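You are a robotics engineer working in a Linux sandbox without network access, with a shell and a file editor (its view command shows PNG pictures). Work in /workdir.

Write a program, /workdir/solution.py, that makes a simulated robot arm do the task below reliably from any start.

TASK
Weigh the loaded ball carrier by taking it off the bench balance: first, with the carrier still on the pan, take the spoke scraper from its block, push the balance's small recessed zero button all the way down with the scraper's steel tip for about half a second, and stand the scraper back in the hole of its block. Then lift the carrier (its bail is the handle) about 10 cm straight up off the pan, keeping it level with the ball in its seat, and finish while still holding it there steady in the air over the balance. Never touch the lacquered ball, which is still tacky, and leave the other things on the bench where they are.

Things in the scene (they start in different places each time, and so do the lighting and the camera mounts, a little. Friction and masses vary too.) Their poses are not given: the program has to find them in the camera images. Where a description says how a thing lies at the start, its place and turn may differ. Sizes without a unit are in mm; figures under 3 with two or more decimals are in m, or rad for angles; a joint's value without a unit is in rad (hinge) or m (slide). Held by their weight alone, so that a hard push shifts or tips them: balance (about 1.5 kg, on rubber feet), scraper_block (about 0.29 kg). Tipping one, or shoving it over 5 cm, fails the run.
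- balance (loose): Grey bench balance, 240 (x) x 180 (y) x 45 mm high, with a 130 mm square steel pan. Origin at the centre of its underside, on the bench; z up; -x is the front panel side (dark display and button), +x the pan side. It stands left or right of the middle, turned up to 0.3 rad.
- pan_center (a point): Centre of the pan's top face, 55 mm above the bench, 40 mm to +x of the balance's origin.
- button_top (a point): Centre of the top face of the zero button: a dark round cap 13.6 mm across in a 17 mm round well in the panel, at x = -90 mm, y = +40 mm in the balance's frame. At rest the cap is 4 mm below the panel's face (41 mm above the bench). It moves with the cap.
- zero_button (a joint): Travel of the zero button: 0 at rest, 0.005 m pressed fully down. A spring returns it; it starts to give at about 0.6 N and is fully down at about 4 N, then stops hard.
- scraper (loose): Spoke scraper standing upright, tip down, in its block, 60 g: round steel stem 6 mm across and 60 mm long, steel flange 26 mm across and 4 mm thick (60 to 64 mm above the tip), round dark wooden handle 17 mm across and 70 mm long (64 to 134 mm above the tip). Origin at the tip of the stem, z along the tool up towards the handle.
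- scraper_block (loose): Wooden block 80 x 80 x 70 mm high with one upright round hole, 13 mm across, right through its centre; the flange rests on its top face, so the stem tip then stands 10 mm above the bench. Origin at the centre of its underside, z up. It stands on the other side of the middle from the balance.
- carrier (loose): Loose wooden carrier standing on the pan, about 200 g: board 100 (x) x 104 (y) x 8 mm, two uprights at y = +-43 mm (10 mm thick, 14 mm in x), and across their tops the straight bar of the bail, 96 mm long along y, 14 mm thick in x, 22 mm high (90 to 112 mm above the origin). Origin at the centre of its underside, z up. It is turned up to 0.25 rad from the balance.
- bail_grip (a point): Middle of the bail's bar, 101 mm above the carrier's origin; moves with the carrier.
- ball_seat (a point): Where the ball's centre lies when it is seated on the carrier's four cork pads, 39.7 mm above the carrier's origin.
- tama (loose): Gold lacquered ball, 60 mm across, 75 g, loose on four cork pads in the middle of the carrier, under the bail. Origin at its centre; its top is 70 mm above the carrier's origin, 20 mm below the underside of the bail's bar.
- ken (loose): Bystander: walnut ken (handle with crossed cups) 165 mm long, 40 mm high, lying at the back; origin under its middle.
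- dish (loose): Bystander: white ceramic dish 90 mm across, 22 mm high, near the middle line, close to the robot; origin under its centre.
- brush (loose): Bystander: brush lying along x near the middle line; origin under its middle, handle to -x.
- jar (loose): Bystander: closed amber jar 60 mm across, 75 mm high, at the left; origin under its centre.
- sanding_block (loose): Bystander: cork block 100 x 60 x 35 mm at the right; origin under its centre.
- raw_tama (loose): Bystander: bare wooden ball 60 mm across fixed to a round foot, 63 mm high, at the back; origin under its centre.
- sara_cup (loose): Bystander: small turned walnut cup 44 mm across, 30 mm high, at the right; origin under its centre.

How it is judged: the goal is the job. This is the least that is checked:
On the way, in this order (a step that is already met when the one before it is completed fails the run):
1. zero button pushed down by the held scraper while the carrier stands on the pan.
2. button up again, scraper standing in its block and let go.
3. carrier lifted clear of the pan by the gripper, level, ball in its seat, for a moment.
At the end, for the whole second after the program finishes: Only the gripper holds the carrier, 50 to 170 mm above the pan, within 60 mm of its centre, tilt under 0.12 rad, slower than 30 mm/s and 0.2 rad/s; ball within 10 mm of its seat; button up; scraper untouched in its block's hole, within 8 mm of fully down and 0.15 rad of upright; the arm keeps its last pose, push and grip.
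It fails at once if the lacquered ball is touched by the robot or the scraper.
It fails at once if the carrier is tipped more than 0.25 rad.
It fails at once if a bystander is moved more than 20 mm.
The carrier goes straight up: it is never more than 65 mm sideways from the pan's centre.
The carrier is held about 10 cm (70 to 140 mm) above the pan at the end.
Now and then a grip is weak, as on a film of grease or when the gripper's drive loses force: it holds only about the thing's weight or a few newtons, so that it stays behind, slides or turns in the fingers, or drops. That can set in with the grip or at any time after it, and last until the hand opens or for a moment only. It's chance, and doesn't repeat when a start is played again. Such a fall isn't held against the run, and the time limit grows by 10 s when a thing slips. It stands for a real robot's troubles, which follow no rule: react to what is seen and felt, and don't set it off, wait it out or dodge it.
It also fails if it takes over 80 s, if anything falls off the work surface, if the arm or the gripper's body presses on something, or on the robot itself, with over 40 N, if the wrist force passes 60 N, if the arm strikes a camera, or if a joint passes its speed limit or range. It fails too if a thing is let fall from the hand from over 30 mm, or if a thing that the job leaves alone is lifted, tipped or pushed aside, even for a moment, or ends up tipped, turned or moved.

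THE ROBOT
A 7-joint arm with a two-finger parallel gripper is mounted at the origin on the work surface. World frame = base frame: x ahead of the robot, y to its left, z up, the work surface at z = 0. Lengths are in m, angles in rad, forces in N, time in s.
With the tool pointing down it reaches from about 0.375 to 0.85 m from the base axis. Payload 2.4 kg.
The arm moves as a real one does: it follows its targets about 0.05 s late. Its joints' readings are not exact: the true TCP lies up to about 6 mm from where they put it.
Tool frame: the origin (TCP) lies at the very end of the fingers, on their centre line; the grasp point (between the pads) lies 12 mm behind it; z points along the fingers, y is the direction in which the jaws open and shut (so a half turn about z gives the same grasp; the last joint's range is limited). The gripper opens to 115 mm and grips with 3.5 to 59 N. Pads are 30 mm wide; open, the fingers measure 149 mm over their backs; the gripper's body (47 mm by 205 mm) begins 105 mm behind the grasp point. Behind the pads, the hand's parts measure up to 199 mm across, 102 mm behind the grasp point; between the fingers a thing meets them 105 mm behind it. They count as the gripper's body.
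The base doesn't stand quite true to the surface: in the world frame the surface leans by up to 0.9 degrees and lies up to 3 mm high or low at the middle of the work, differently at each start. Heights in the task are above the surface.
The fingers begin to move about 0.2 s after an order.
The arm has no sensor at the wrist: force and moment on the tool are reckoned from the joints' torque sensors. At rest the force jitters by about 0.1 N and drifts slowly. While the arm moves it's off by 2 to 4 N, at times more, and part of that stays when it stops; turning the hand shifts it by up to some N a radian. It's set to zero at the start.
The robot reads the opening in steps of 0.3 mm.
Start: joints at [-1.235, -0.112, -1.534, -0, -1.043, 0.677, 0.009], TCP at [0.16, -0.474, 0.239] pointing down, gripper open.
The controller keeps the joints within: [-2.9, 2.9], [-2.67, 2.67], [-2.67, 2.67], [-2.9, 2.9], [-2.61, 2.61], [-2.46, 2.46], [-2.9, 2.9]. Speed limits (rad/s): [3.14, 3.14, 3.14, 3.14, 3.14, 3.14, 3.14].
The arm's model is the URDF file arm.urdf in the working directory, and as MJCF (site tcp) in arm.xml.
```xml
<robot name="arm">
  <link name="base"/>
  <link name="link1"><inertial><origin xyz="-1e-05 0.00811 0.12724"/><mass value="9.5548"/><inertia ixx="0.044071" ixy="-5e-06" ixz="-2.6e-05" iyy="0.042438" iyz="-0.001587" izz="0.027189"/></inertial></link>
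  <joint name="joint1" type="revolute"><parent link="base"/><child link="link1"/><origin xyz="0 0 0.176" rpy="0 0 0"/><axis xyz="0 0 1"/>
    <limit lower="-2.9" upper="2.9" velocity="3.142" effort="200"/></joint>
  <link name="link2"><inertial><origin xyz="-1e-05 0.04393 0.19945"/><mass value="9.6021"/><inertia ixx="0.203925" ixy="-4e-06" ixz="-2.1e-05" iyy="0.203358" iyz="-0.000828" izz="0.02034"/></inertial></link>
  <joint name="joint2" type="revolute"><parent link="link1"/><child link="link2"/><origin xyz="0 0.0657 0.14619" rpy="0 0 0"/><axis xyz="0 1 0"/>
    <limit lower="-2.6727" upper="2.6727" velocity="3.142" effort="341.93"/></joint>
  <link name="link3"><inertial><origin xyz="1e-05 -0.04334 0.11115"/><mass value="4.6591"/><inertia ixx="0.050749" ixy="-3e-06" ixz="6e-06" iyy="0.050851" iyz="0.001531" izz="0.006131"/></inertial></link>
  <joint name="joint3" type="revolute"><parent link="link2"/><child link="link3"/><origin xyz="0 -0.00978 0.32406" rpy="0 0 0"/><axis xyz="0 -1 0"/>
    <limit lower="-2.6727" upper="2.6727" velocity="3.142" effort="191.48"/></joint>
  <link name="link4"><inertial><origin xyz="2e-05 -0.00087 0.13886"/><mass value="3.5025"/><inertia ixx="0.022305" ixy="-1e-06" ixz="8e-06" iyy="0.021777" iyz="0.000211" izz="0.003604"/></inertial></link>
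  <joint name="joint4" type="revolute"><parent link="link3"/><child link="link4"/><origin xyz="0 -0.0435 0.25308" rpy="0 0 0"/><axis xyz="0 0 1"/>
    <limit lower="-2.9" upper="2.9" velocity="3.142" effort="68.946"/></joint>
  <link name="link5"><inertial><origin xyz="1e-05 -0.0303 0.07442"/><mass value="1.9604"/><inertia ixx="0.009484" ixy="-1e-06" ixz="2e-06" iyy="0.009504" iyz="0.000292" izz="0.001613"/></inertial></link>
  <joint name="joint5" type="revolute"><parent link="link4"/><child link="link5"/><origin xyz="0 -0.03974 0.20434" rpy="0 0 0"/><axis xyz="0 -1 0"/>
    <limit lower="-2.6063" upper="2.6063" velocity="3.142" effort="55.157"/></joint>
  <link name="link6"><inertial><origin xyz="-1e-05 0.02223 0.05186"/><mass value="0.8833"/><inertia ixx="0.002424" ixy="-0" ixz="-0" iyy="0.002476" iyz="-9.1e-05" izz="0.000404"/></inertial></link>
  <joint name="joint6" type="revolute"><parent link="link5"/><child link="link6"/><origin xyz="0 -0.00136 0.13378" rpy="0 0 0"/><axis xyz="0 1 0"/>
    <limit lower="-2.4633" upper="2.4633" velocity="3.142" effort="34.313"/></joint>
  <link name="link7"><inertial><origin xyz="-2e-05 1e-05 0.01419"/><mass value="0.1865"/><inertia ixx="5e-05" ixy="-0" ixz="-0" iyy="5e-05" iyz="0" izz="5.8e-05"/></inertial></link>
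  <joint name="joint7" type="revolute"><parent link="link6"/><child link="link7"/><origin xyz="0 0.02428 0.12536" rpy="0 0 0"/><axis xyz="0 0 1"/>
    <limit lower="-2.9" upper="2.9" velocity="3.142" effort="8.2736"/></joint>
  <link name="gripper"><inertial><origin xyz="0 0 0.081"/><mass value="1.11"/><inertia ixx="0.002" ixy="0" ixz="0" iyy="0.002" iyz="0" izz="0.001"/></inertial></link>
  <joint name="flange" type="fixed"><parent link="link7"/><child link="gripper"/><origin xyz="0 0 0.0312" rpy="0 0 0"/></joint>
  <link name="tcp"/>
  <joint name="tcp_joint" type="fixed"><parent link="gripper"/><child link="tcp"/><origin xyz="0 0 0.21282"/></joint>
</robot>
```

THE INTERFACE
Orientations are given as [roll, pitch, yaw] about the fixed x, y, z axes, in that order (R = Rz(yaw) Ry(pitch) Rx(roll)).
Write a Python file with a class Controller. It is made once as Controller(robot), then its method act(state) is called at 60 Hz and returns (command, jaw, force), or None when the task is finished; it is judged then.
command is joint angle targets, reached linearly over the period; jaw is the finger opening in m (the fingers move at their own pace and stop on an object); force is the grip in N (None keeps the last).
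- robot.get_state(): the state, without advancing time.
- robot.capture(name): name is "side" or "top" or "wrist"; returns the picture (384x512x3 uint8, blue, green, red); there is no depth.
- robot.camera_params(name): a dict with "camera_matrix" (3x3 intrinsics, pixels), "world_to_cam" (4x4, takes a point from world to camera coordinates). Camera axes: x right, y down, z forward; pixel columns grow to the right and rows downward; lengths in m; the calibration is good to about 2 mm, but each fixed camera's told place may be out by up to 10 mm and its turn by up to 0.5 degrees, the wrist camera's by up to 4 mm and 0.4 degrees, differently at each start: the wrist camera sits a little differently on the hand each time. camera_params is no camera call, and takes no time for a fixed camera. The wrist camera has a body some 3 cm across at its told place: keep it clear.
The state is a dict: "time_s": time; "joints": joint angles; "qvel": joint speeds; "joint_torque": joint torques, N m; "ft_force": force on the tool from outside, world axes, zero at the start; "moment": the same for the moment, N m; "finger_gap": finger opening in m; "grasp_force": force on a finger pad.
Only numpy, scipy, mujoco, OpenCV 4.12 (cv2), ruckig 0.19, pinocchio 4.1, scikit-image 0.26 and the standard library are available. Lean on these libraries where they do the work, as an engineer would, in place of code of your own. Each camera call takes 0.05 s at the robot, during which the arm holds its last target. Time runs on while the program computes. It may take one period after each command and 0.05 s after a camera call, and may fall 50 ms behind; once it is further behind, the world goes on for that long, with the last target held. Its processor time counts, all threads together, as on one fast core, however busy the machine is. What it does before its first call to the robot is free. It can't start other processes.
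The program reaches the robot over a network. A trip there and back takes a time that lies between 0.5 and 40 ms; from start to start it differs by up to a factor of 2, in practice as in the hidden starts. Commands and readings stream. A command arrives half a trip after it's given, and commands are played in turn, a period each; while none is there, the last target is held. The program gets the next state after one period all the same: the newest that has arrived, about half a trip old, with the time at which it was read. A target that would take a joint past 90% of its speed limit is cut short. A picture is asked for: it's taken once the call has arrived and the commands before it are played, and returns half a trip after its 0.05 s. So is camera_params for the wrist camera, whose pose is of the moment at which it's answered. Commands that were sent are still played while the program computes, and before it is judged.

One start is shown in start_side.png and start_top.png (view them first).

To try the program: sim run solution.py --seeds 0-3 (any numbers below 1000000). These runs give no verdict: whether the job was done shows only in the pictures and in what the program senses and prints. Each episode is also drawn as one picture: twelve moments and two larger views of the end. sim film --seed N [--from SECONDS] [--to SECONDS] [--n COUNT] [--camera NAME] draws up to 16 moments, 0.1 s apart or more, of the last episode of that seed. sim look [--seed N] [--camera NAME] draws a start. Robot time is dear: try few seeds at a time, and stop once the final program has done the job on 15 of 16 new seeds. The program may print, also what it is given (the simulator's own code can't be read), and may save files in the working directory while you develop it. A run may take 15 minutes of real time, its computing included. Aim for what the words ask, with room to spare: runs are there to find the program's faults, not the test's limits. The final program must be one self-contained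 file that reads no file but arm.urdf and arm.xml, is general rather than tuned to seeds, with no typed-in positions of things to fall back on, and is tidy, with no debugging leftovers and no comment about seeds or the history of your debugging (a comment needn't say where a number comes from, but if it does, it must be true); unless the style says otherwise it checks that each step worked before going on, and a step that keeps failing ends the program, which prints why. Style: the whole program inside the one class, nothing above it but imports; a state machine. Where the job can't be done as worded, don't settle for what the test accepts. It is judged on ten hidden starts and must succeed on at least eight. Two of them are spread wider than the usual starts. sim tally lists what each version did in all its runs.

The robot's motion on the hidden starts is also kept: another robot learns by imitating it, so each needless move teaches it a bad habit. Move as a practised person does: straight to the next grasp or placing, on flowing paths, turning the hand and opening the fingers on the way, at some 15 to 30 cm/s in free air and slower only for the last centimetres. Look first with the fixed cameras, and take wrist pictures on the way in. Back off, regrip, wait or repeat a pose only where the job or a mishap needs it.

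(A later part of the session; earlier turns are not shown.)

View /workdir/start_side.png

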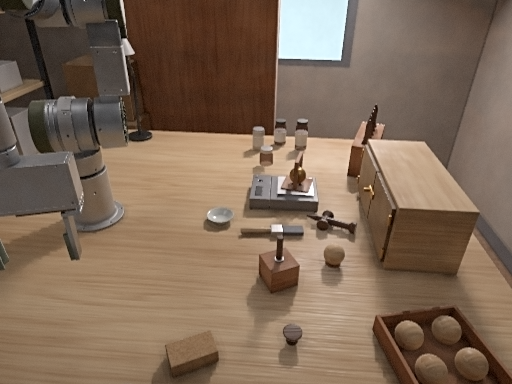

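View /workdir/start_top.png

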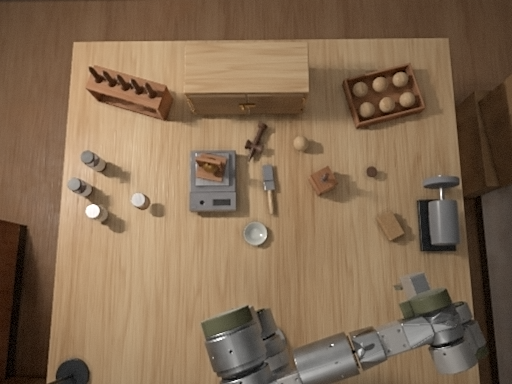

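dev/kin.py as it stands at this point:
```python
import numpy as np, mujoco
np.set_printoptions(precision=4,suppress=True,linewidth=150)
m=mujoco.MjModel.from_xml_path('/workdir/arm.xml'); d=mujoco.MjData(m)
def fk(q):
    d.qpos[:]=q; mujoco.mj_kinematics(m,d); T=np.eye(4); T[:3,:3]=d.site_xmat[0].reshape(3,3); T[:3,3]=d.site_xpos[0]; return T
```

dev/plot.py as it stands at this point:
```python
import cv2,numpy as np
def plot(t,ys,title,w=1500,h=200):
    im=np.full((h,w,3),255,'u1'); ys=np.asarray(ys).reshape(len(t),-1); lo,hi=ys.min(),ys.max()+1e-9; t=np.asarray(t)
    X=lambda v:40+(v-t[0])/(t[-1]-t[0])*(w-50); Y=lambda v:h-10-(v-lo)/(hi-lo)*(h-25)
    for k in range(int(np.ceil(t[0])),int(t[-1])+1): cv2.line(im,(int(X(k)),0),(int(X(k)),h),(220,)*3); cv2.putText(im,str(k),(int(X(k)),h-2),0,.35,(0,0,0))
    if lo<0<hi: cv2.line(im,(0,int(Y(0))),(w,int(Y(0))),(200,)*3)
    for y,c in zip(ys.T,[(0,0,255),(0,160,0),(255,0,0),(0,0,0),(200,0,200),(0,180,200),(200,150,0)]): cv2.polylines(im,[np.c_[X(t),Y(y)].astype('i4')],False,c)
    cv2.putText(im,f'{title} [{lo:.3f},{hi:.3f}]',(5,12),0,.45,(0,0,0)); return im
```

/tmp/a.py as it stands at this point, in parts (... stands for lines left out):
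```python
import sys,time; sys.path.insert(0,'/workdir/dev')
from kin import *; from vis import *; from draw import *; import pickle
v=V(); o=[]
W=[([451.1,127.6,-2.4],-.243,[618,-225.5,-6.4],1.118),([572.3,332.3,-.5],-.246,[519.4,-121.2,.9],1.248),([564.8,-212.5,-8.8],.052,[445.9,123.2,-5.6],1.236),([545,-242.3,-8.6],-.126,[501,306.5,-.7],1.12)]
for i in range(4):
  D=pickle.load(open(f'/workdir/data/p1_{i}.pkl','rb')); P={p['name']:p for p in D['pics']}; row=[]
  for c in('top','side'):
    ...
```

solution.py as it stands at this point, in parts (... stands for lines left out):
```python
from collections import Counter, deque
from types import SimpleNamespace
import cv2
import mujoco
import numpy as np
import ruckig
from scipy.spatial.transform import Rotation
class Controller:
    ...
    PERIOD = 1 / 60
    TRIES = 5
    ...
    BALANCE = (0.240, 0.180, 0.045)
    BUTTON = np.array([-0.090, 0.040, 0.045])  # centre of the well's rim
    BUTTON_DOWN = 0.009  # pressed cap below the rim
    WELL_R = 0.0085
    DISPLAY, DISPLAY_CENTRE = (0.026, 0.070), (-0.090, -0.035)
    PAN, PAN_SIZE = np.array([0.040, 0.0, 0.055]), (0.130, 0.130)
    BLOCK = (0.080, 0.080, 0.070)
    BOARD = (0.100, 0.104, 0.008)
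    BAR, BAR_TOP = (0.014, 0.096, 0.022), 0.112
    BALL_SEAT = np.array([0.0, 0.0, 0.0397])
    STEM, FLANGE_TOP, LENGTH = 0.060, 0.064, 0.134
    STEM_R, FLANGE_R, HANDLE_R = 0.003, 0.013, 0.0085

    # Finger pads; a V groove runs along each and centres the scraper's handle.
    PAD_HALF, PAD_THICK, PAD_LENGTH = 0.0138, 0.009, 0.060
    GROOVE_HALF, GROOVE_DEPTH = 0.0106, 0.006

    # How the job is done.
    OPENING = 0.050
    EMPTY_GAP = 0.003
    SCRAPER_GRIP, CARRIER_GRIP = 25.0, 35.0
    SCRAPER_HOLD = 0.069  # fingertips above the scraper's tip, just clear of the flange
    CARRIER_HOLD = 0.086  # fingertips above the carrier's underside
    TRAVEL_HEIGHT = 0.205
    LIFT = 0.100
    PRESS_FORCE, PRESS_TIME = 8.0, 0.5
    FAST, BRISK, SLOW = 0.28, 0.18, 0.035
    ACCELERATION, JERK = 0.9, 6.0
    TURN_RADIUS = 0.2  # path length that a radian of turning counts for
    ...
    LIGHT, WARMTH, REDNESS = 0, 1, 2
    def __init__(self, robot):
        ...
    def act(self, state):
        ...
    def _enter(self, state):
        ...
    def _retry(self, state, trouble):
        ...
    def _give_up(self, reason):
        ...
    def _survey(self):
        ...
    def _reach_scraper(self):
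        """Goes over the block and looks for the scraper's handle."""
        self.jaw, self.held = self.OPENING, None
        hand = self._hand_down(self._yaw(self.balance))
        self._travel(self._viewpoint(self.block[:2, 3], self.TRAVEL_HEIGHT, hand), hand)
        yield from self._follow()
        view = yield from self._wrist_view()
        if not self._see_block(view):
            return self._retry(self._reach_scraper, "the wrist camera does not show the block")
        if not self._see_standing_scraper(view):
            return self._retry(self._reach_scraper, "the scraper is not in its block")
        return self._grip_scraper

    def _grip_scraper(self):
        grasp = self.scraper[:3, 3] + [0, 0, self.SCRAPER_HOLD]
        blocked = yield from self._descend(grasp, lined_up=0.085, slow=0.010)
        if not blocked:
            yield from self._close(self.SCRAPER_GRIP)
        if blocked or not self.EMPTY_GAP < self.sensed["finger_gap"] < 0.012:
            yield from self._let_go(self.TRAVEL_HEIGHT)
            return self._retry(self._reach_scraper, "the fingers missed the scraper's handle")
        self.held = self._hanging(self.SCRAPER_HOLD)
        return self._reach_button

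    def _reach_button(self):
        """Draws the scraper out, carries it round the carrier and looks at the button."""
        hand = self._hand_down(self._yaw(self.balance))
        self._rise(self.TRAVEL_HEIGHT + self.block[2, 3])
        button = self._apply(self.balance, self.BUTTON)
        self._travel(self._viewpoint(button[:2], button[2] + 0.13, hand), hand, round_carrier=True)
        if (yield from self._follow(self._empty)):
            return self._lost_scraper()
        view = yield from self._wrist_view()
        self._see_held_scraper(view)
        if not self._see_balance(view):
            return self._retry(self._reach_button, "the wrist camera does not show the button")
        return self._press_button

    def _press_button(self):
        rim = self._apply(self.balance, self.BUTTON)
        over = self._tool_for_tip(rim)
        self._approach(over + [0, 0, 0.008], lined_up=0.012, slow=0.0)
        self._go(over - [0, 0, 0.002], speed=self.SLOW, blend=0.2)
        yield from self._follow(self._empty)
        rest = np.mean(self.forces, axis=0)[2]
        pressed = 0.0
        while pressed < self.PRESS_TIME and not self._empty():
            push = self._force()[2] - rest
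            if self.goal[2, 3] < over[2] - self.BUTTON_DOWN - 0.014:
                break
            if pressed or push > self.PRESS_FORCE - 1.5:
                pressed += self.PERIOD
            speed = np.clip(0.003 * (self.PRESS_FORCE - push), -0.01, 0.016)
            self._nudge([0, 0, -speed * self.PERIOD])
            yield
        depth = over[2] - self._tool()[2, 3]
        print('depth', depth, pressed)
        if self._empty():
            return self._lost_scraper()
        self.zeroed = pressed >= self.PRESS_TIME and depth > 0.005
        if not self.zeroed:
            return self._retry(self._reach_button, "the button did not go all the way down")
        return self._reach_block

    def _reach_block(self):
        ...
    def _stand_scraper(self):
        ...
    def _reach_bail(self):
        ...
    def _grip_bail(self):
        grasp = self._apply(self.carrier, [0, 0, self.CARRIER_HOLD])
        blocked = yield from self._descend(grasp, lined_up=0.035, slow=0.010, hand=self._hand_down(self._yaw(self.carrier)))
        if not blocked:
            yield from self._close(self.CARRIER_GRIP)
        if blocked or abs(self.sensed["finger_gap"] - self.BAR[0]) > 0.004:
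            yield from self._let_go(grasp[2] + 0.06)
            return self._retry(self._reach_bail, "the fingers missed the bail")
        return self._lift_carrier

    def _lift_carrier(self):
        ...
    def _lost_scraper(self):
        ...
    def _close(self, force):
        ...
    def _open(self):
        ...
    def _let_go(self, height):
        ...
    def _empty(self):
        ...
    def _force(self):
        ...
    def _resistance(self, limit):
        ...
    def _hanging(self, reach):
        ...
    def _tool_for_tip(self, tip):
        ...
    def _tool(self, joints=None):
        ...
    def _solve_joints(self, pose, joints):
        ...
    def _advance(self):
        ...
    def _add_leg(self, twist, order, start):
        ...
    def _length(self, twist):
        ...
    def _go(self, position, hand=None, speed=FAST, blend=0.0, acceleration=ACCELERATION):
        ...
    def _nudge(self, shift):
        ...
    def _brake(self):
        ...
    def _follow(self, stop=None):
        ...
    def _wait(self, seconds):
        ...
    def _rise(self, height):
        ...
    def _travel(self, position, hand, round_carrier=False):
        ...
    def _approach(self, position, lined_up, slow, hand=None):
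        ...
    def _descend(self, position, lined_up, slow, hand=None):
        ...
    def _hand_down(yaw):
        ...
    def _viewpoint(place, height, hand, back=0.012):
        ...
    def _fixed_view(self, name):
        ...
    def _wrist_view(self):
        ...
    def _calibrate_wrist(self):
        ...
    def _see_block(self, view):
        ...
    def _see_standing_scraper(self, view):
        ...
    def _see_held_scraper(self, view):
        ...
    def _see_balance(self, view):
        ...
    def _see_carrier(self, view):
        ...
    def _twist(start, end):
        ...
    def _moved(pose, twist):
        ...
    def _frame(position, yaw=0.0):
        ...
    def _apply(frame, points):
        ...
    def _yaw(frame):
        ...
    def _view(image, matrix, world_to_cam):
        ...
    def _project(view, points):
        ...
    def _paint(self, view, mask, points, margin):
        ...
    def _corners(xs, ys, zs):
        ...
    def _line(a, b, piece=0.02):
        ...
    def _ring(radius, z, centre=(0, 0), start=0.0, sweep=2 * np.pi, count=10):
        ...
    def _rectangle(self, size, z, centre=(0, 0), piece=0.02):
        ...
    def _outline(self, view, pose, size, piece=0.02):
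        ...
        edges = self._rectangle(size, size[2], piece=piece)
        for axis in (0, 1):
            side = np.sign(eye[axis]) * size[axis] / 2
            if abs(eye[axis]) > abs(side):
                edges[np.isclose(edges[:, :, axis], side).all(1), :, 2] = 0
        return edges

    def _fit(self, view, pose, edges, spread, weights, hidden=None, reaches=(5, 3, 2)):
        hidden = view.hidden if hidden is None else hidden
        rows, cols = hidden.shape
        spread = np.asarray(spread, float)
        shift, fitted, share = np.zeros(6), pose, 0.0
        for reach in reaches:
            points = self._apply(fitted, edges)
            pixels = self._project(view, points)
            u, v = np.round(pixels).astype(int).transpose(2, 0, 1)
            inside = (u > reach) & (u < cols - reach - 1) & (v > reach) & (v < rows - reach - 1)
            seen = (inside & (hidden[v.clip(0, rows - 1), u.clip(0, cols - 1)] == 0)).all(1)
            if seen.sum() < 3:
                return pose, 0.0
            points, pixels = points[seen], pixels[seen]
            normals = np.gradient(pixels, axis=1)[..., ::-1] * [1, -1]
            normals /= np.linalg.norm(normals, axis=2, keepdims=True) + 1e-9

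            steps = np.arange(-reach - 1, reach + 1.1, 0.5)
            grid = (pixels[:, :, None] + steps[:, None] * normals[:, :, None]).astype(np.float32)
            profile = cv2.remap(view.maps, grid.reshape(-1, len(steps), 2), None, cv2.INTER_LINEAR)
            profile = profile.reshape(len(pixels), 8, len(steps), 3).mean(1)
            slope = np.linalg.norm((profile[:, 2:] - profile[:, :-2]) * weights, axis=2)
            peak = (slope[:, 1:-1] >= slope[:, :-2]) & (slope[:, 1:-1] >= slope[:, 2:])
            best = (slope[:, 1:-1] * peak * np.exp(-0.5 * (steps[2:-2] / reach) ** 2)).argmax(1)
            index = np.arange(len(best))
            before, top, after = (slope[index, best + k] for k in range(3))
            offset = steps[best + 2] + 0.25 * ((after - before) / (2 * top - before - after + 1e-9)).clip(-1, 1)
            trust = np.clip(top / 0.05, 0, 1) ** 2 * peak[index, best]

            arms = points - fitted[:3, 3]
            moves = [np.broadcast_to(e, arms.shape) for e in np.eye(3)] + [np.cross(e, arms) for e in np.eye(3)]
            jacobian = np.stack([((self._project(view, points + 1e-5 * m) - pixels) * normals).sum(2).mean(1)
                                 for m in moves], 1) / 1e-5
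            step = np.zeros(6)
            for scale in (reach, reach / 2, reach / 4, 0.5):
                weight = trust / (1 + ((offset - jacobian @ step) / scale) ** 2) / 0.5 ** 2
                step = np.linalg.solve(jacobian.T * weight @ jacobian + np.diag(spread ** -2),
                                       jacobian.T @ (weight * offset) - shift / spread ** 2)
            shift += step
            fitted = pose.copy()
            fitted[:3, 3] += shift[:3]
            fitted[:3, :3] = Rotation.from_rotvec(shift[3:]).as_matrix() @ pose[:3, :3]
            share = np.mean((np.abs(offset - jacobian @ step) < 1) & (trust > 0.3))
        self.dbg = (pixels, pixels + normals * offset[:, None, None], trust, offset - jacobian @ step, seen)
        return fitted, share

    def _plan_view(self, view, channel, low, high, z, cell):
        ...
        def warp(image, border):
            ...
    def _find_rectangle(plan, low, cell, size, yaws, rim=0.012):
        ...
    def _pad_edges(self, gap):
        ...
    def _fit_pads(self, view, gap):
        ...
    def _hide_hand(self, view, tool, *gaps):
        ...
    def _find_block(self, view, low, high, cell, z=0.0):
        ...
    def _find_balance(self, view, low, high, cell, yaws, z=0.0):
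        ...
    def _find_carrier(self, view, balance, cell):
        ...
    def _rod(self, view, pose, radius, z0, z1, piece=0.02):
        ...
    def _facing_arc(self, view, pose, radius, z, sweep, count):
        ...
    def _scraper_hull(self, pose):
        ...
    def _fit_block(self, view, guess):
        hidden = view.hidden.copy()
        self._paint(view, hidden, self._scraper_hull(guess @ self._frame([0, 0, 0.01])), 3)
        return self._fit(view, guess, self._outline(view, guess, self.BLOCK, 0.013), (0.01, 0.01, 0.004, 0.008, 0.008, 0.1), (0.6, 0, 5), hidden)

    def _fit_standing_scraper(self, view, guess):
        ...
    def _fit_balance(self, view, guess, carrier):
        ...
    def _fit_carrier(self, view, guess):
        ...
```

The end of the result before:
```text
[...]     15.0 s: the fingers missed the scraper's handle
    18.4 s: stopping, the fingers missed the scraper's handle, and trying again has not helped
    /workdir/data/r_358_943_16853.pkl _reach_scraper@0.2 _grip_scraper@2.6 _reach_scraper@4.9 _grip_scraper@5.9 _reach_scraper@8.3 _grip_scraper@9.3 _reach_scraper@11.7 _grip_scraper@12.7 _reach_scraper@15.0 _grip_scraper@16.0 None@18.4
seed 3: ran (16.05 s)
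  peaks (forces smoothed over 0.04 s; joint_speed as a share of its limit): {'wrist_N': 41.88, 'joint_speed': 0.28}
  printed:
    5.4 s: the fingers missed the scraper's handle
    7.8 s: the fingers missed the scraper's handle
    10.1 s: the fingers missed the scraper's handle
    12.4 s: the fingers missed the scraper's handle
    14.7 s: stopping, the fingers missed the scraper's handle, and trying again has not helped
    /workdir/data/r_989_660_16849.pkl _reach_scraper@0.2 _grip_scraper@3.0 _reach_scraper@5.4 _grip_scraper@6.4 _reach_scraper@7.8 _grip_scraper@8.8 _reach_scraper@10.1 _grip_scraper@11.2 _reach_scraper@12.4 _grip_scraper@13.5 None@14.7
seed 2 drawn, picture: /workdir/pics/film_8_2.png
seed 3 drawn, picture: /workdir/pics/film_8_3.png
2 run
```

```bash
cd /workdir; cat > dev/show.py <<'E'
import sys; sys.path.insert(0,'/workdir/dev')
from kin import *; from plot import *; import pickle,glob
from scipy.spatial.transform import Rotation
def load(k): return pickle.load(open(glob.glob(f'/workdir/data/r_*{k}*.pkl')[-1],'rb'))
def sig(D,t0=0,t1=99):
    L=[l for l in D['log'] if t0<=l[0]['time_s']<=t1]; t=[l[0]['time_s'] for l in L]
    P=np.array([fk(l[0]['joints'])[:3,3] for l in L]); C=np.array([l[2][:3,3] for l in L])
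    sp=np.r_[0,np.linalg.norm(np.diff(C,axis=0),axis=1)*60]
    return np.vstack([plot(t,np.c_[P[:,2],C[:,2]],'z',h=160),plot(t,sp,'speed',h=120),plot(t,np.clip((P-C)*1000,-5,5),'err',h=160),plot(t,[l[0]['ft_force'] for l in L],'F'),plot(t,[[l[0]['finger_gap']*1e3,l[0]['grasp_force']] for l in L],'gap,grip',h=140)])
def views(D,box=(120,70,260,220),k=2,n=4,sel=None):
    o=[]; x,y,w,h=box
    for i,v in enumerate(D['views']):
        if v['tool'] is None or (sel and i not in sel): continue
        im=cv2.resize(v['im'][y:y+h,x:x+w],None,fx=k,fy=k,interpolation=cv2.INTER_CUBIC)
        for nm,T,sh,px in v['fits']:
            print(i,'%.1f'%v['t'],v['state'],nm,(T[:3,3]*1e3).round(1),Rotation.from_matrix(T[:3,:3]).as_euler('xyz').round(3),round(sh,2))
            for p in px: cv2.polylines(im,[((p[1:-1]-[x,y]+.5)*k*16-8).astype('i4')],False,(0,255,0),1,cv2.LINE_AA,4)
        cv2.putText(im,'%d %.1f %s'%(i,v['t'],v['state']),(3,14),0,.5,(0,255,255)); o.append(im)
    while len(o)%n: o.append(o[0]*0)
    return np.vstack([np.hstack(o[i:i+n]) for i in range(0,len(o),n)])
if __name__=='__main__':
    Ds=[load(k) for k in sys.argv[1:]]
    cv2.imwrite('/tmp/s.png',np.vstack([sig(D) for D in Ds])); cv2.imwrite('/tmp/v.png',np.vstack([views(D) for D in Ds]))
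E
python dev/show.py 16853 16849
```

View /tmp/s.png

View /tmp/v.png

```text
2 2.6 _reach_scraper _fit_block [ 618.1 -225.2   -6.8] [ 0.    -0.004  1.12 ] 1.0
2 2.6 _reach_scraper _fit_standing_scraper [ 618.8 -225.7    2.8] [ 0.002 -0.01   1.12 ] 0.78
3 5.9 _reach_scraper _fit_block [ 618.7 -224.3   -8.5] [-0.    -0.003  1.114] 1.0
3 5.9 _reach_scraper _fit_standing_scraper [ 618.1 -225.8    1.2] [ 0.006 -0.003  1.114] 0.89
4 9.3 _reach_scraper _fit_block [ 618.4 -224.4   -8.7] [-0.001 -0.001  1.114] 1.0
4 9.3 _reach_scraper _fit_standing_scraper [ 617.8 -226.5    1. ] [0.001 0.    1.114] 0.83
5 12.7 _reach_scraper _fit_block [ 618.5 -224.5   -8.7] [-0.    -0.002  1.112] 0.95
5 12.7 _reach_scraper _fit_standing_scraper [ 618.1 -225.5    0.9] [ 0.001 -0.006  1.112] 0.89
6 16.0 _reach_scraper _fit_block [ 618.4 -224.3   -9. ] [-0.    -0.002  1.111] 1.0
6 16.0 _reach_scraper _fit_standing_scraper [ 617.7 -225.6    0.8] [ 0.004 -0.003  1.111] 0.94
2 3.0 _reach_scraper _fit_block [445.6 122.9 -10.5] [ 0.001 -0.01   1.224] 0.61
2 3.0 _reach_scraper _fit_standing_scraper [446.1 123.8  -0.7] [-0.002 -0.01   1.224] 0.78
3 6.4 _reach_scraper _fit_block [447.3 124.3 -22.2] [ 0.    -0.01   1.237] 0.85
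3 6.4 _reach_scraper _fit_standing_scraper [446.3 125.4 -12.2] [-0.002 -0.009  1.237] 0.72
4 8.8 _reach_scraper _fit_block [449.1 124.8 -25.1] [-0.    -0.002  1.243] 0.82
4 8.8 _reach_scraper _fit_standing_scraper [447.5 124.2 -14.9] [-0.005  0.004  1.243] 0.78
5 11.2 _reach_scraper _fit_block [449.9 125.3 -26.5] [-0.001 -0.001  1.242] 0.82
5 11.2 _reach_scraper _fit_standing_scraper [448.2 124.7 -16.4] [-0.005  0.004  1.242] 0.78
6 13.5 _reach_scraper _fit_block [450.5 125.2 -26.6] [-0.     0.     1.244] 0.82
6 13.5 _reach_scraper _fit_standing_scraper [449.1 128.3 -16.5] [-0.003 -0.002  1.244] 0.83
```

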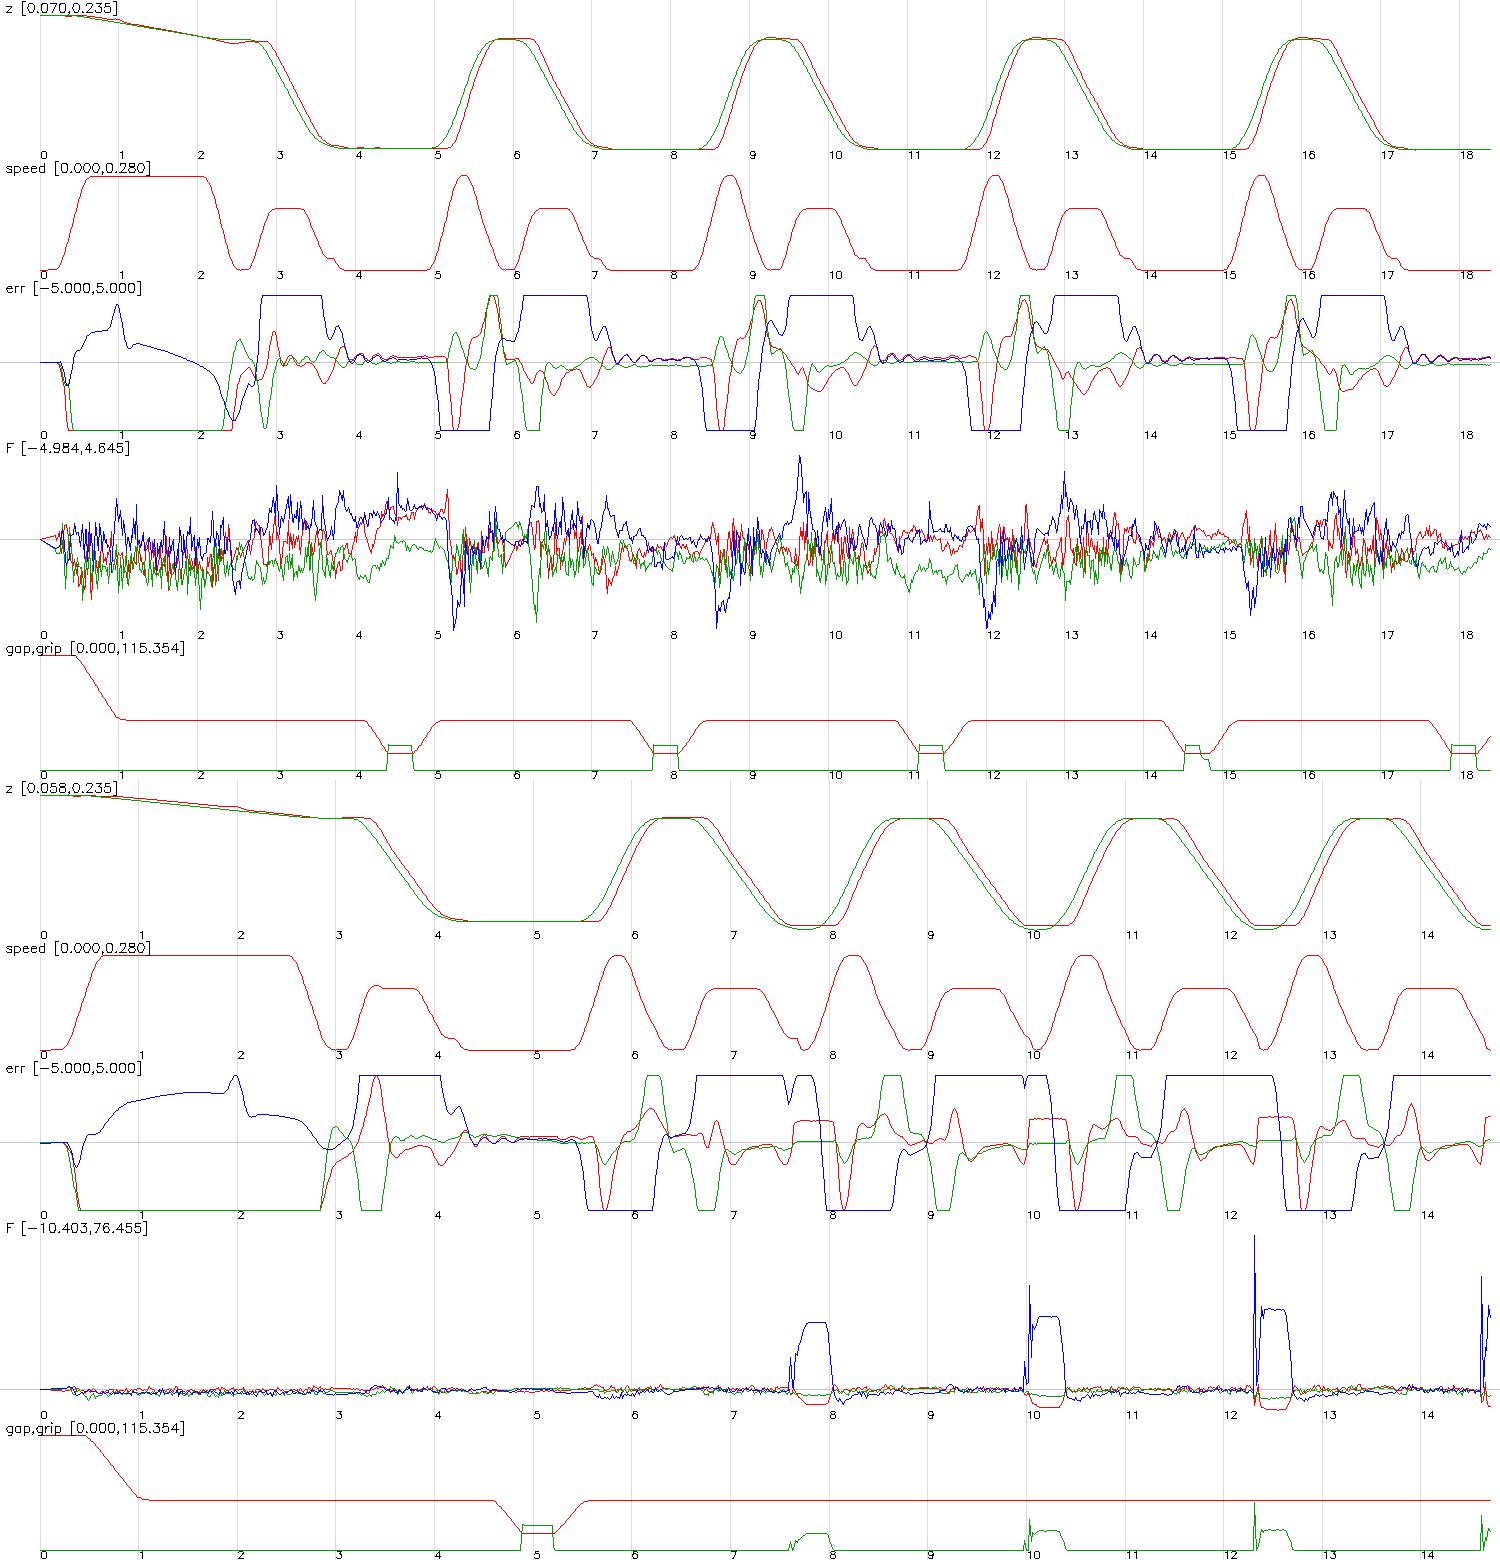

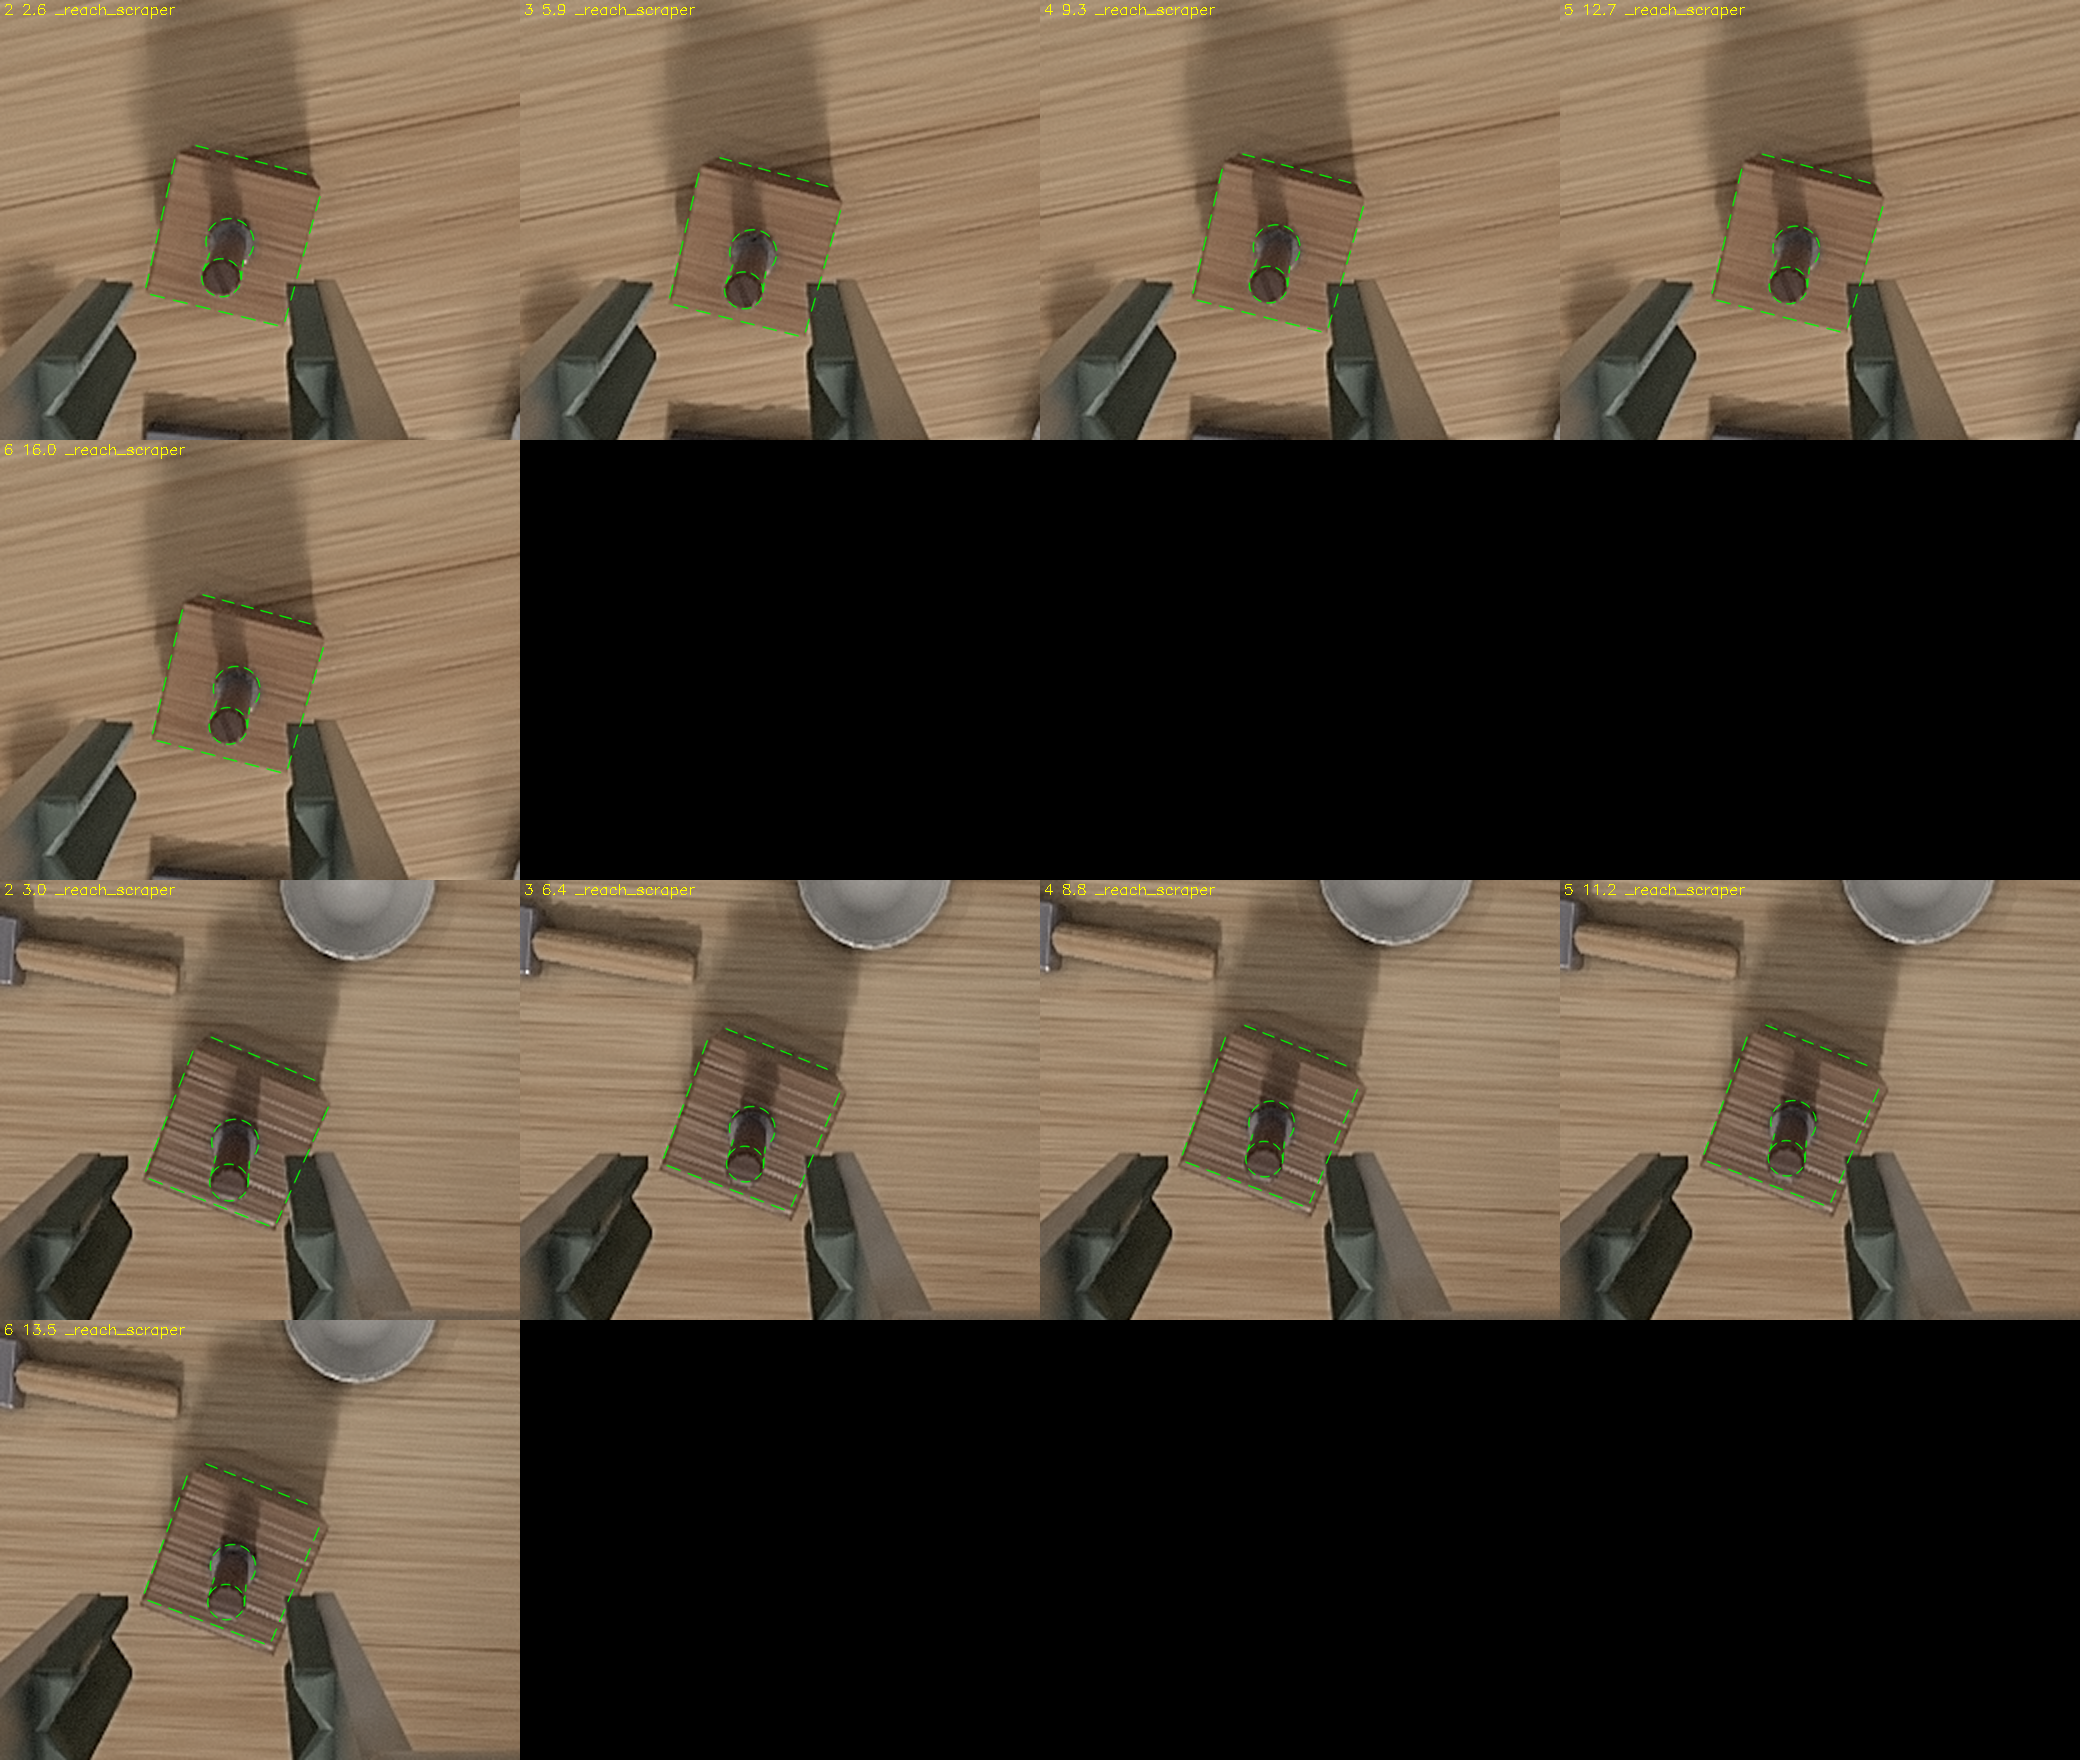

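```bash
cd /workdir; cat > /tmp/a.py <<'E'
import sys; sys.path.insert(0,'/workdir/dev'); sys.path.insert(0,'/workdir')
from show import *; from solution import Controller
c=Controller(None); o=[]
for k,i in(('16849',2),('16849',4),('16853',2)):
    v=load(k)['views'][i]; w=c._view(v['im'],v['K'],v['W']); m=w.maps[130:250,175:305]
    g=lambda x,k:cv2.cvtColor(np.clip(110+k*(x-np.median(x)),0,255).astype('u1'),cv2.COLOR_GRAY2BGR)
    o.append(cv2.resize(np.hstack([v['im'][130:250,175:305],g(m[...,0],200),g(m[...,1],400),g(m[...,2],1500)]),None,fx=3.5,fy=3.5,interpolation=cv2.INTER_CUBIC))
cv2.imwrite('/tmp/m.png',np.vstack(o))
E
python /tmp/a.py
```

View /tmp/m.png

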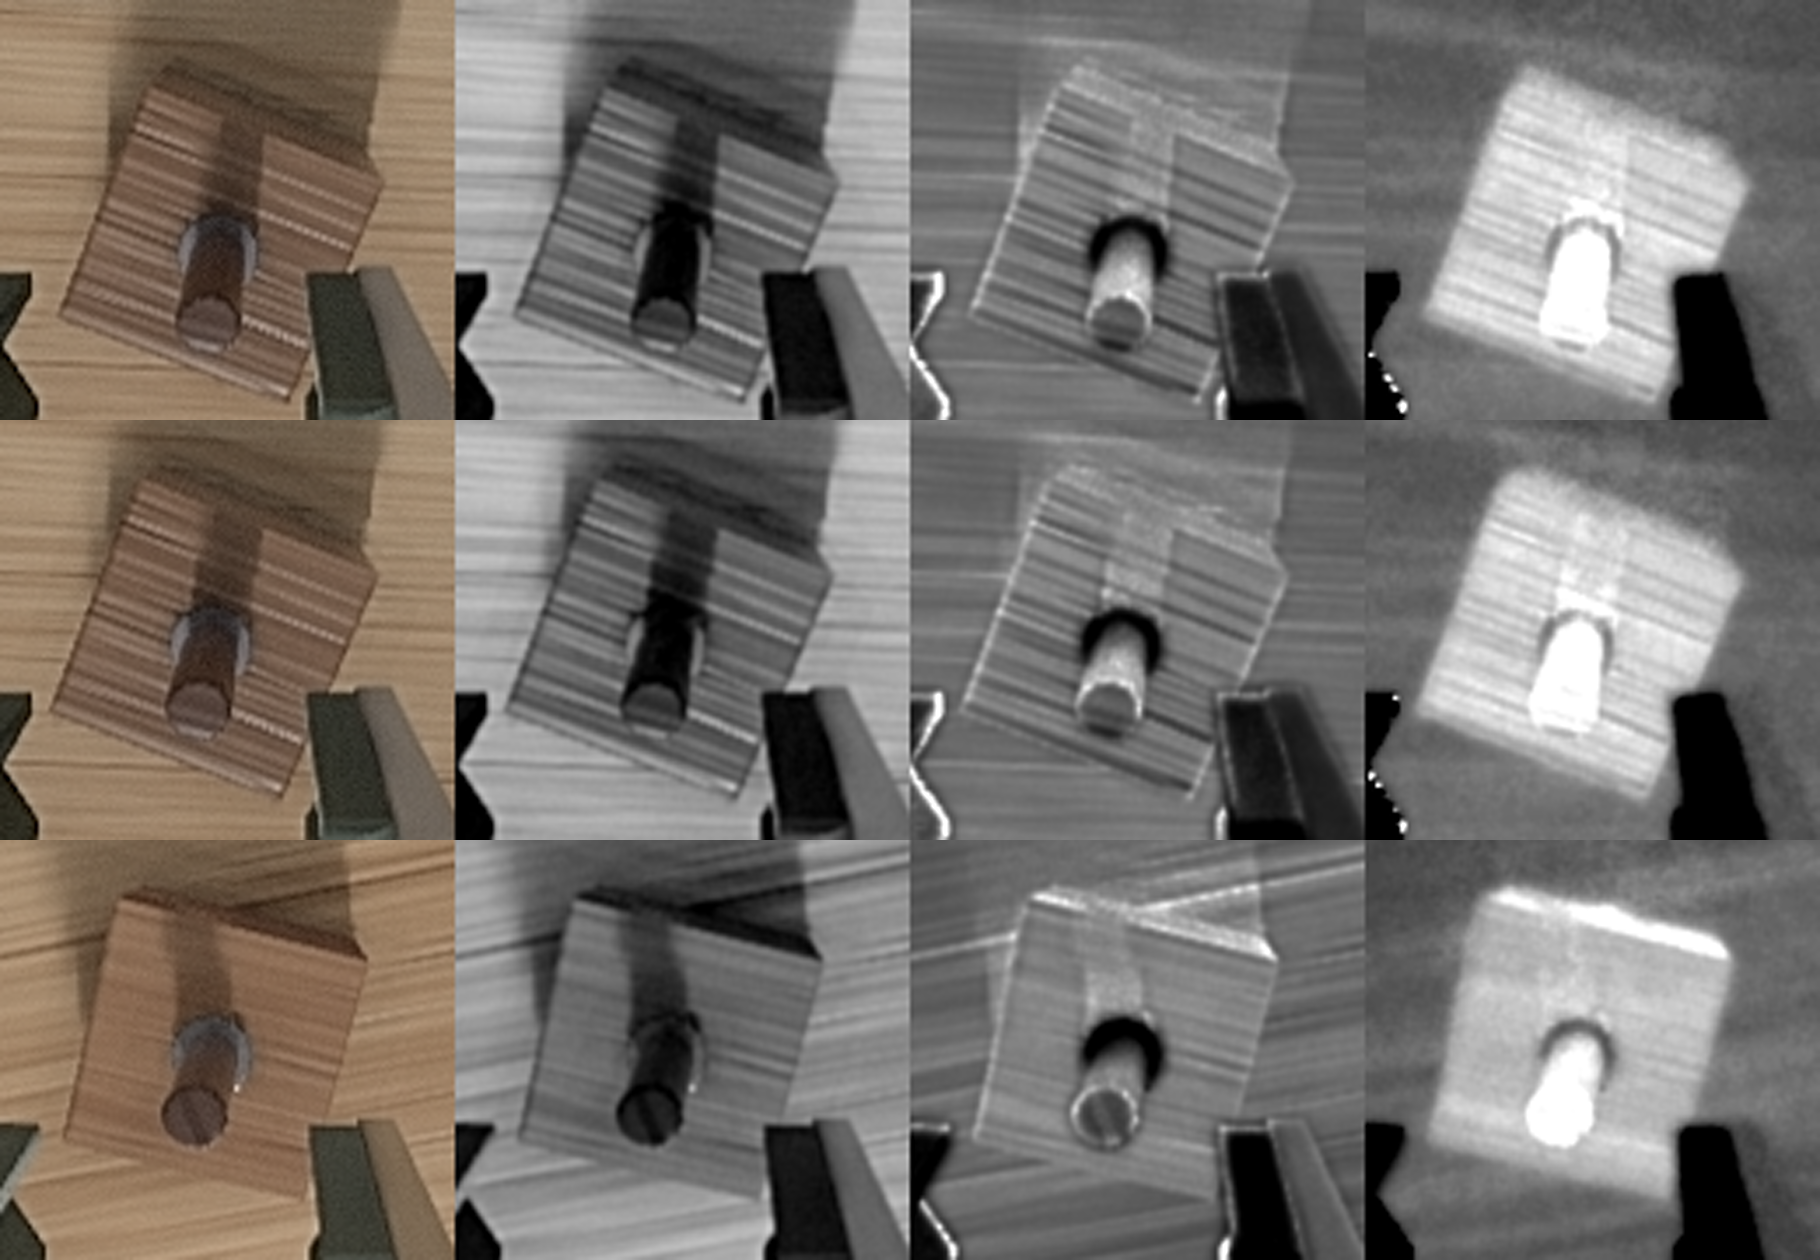

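```bash
cd /workdir; python - <<'E'
s=open('solution.py').read()
s=s.replace("def _fit(self, view, pose, edges, spread, weights, hidden=None, reaches=(5, 3, 2)):","def _fit(self, view, pose, edges, spread, strength, hidden=None, reaches=(5, 3, 2)):")
s=s.replace("slope = np.linalg.norm((profile[:, 2:] - profile[:, :-2]) * weights, axis=2)","slope = strength(profile)[:, 1:-1]")
s=s.replace("steps = np.arange(-reach - 1, reach + 1.1, 0.5)","steps = np.arange(-reach - 3, reach + 3.1, 0.5)")
s=s.replace("slope = strength(profile)[:, 1:-1]","slope = strength(gaussian_filter1d(profile, 0.7, axis=1, order=1) * 2, gaussian_filter1d(profile, 2.0, axis=1, order=1) * 2)[:, 5:-5]")
s=s.replace("steps[2:-2]","steps[6:-6]").replace("steps[best + 2]","steps[best + 6]")
s=s.replace("from scipy.spatial","from scipy.ndimage import gaussian_filter1d\nfrom scipy.spatial")
open('/tmp/sol2.py','w').write(s)
E
cat > /tmp/a.py <<'E'
import sys; sys.path.insert(0,'/workdir/dev'); sys.path.insert(0,'/tmp')
from show import *; from sol2 import Controller
c=Controller(None); o=[]
D=load('16849')
for l in D['log']:
    if 7.55<l[0]['time_s']<7.75: print(round(fk(l[0]['joints'])[2,3]*1e3-70,1),round(l[0]['ft_force'][2],1),end='; ')
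print()
for k in('16849','16853'):
  for v in load(k)['views'][2:]:
    w=c._view(v['im'],v['K'],v['W']); c._hide_hand(w,v['tool'],v['gap']); p=v['known']['block'][:2,3]
    g,_=c._find_block(w,p-.1,p+.1,.002); hidden=w.hidden.copy(); c._paint(w,hidden,c._scraper_hull(g@c._frame([0,0,.01])),3)
    out=[]
    for f in (lambda a,b:-6*b[...,2], lambda a,b:6*b[...,2], lambda a,b:np.maximum(0,-6*b[...,2])*(1+np.abs(a[...,0])*8), lambda a,b:-6*b[...,2]+.5*a[...,0]):
        T,sh=c._fit(w,g,c._outline(w,g,c.BLOCK,.013),(0.01, 0.01, 0.006, 0.008, 0.008, 0.1),f,hidden); out.append(str((T[:3,3]*1e3).round(1))+' %.2f'%sh)
    print(*out)
E
python /tmp/a.py
```

```text
-3.3 -1.4; -4.7 -0.9; -5.8 -0.5; -6.1 15.5; -5.9 1.3; -6.2 0.3; -6.3 17.6; -6.3 16.5; -6.3 21.3; -6.3 23.5; -6.3 25.0; -6.3 28.9; 
[442.8 111.3  -1.4] 0.06 [445.8 123.6  -5.7] 1.00 [442.6 110.8  -1.3] 0.06 [439.7 113.1  -3. ] 0.12
[444.1 117.   -0.1] 0.00 [445.6 123.6  -5.5] 1.00 [444.1 117.   -0.1] 0.00 [441.5 114.5  -1.5] 0.05
[445.7 116.3  -0.1] 0.00 [447.  124.2  -6.3] 1.00 [446.1 117.3  -0.1] 0.00 [445.  118.8  -0.1] 0.05
[445.2 115.9  -0.2] 0.00 [447.7 124.4  -6.4] 1.00 [445.1 115.7  -0.3] 0.00 [444.8 118.1   0.8] 0.00
[446.7 118.3  -0.1] 0.00 [448.2 124.5  -6.1] 0.95 [446.8 118.4  -0.1] 0.00 [444.1 121.3  -0.2] 0.05
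[ 614.2 -233.7   -0.1] 0.00 [ 618.2 -225.3   -6.2] 1.00 [ 614.3 -233.4   -0.1] 0.00 [ 613.  -232.7   -1.1] 0.16
[ 616.5 -232.4   -0.1] 0.00 [ 618.7 -224.6   -7.1] 1.00 [ 616.4 -232.5   -0.1] 0.00 [ 613.4 -232.4   -0.9] 0.17
[ 616.5 -230.7   -0. ] 0.00 [ 618.4 -224.9   -6.5] 1.00 [ 616.2 -231.1   -0. ] 0.00 [ 613.1 -232.7   -0.5] 0.11
[ 614.6 -234.    -0.1] 0.00 [ 618.4 -224.9   -6.4] 1.00 [ 614.4 -234.4   -0.1] 0.00 [ 613.  -232.8   -0.4] 0.11
[ 615.3 -232.9   -0.1] 0.00 [ 618.4 -224.8   -7.5] 0.90 [ 615.3 -233.    -0.1] 0.00 [ 613.  -232.6   -0.6] 0.06
```

```bash
cd /workdir; python - <<'E'
s=open('solution.py').read()
def R(a,b):
    global s
    assert a in s,a
    s=s.replace(a,b)
R("weights, hidden=None, reaches=(5, 3, 2)):","weights, hidden=None, signed=False, reaches=(5, 3, 2)):")
R("steps = np.arange(-reach - 1, reach + 1.1, 0.5)","steps = np.arange(-reach - 3, reach + 3.1, 0.5)")
R("slope = np.linalg.norm((profile[:, 2:] - profile[:, :-2]) * weights, axis=2)","""slope = 2 * gaussian_filter1d(profile, 2.0 if signed else 0.7, axis=1, order=1)[:, 5:-5] * weights
            slope = slope.sum(2).clip(0) if signed else np.linalg.norm(slope, axis=2)""")
R("steps[2:-2]","steps[6:-6]");R("steps[best + 2]","steps[best + 6]")
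R("from scipy.spatial","from scipy.ndimage import gaussian_filter1d\nfrom scipy.spatial")
R("(0.01, 0.01, 0.004, 0.008, 0.008, 0.1), (0.6, 0, 5), hidden)","(0.01, 0.01, 0.006, 0.008, 0.008, 0.1), (0, 0, 8), hidden, signed=True)")
R("SCRAPER_HOLD = 0.069","SCRAPER_HOLD = 0.074")
R("""not self.EMPTY_GAP < self.sensed["finger_gap"] < 0.012""","""abs(self.sensed["finger_gap"] - 2 * self.HANDLE_R) > 0.003""")
R("EMPTY_GAP = 0.003","EMPTY_GAP = 0.008")
R("        self.held = self._hanging(self.SCRAPER_HOLD)\n","        self.held = self._hanging(self.SCRAPER_HOLD)\n        view = yield from self._wrist_view()\n        self._see_block(view)\n        self._see_standing_scraper(view)\n")
R("        depth = over[2]","        yield from self._wrist_view()\n        depth = over[2]")
R("        return self._lift_carrier\n","        view = yield from self._wrist_view()\n        self._see_carrier(view)\n        return self._lift_carrier\n")
open('solution.py','w').write(s)
E
sim run dev/wrap.py --seeds 2-4
```

```text
seed 2: ran (15.72 s, 0.05 s of it while the program computed)
  peaks (forces smoothed over 0.04 s; joint_speed as a share of its limit): {'wrist_N': 16.68, 'joint_speed': 0.27}
  printed:
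    depth 0.01042729545281898 0.5166666666666666
    13.2 s: the scraper did not enter the hole
    14.0 s: the wrist camera does not show the block
    14.1 s: the wrist camera does not show the block
    14.2 s: the wrist camera does not show the block
    14.3 s: stopping, the wrist camera does not show the block, and trying again has not helped
    /workdir/data/r_358_943_16966.pkl _reach_scraper@0.2 _grip_scraper@2.6 _reach_button@4.5 _press_button@7.3 _reach_block@9.4 _stand_scraper@12.1 _reach_block@13.2 _reach_block@14.0 _reach_block@14.1 _reach_block@14.2 None@14.3
seed 3: ran (20.32 s, 0.05 s of it while the program computed)
  peaks (forces smoothed over 0.04 s; joint_speed as a share of its limit): {'wrist_N': 10.67, 'joint_speed': 0.28}
  printed:
    depth 0.006476619969041447 0.5166666666666666
    lifted [-0.462  0.637 99.371] 0.9166666666666666
    /workdir/data/r_989_660_16970.pkl _reach_scraper@0.2 _grip_scraper@3.0 _reach_button@4.9 _press_button@7.2 _reach_block@9.2 _stand_scraper@11.2 _reach_bail@13.4 _grip_bail@15.9 _lift_carrier@17.5 None@18.9
seed 4: ran (21.48 s)
  peaks (forces smoothed over 0.04 s; joint_speed as a share of its limit): {'wrist_N': 7.59, 'joint_speed': 0.29}
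  printed:
    depth 0.009003046929870862 0.5166666666666666
    lifted [  0.24   -2.014 101.967] 0.9545454545454546
    /workdir/data/r_739_832_16972.pkl _reach_scraper@0.2 _grip_scraper@2.5 _reach_button@4.3 _press_button@7.2 _reach_block@9.3 _stand_scraper@12.1 _reach_bail@14.4 _grip_bail@17.1 _lift_carrier@18.7 None@20.1
seed 2 drawn, picture: /workdir/pics/film_11_2.png
seed 3 drawn, picture: /workdir/pics/film_11_3.png
seed 4 drawn, picture: /workdir/pics/film_11_4.png
3 run
```

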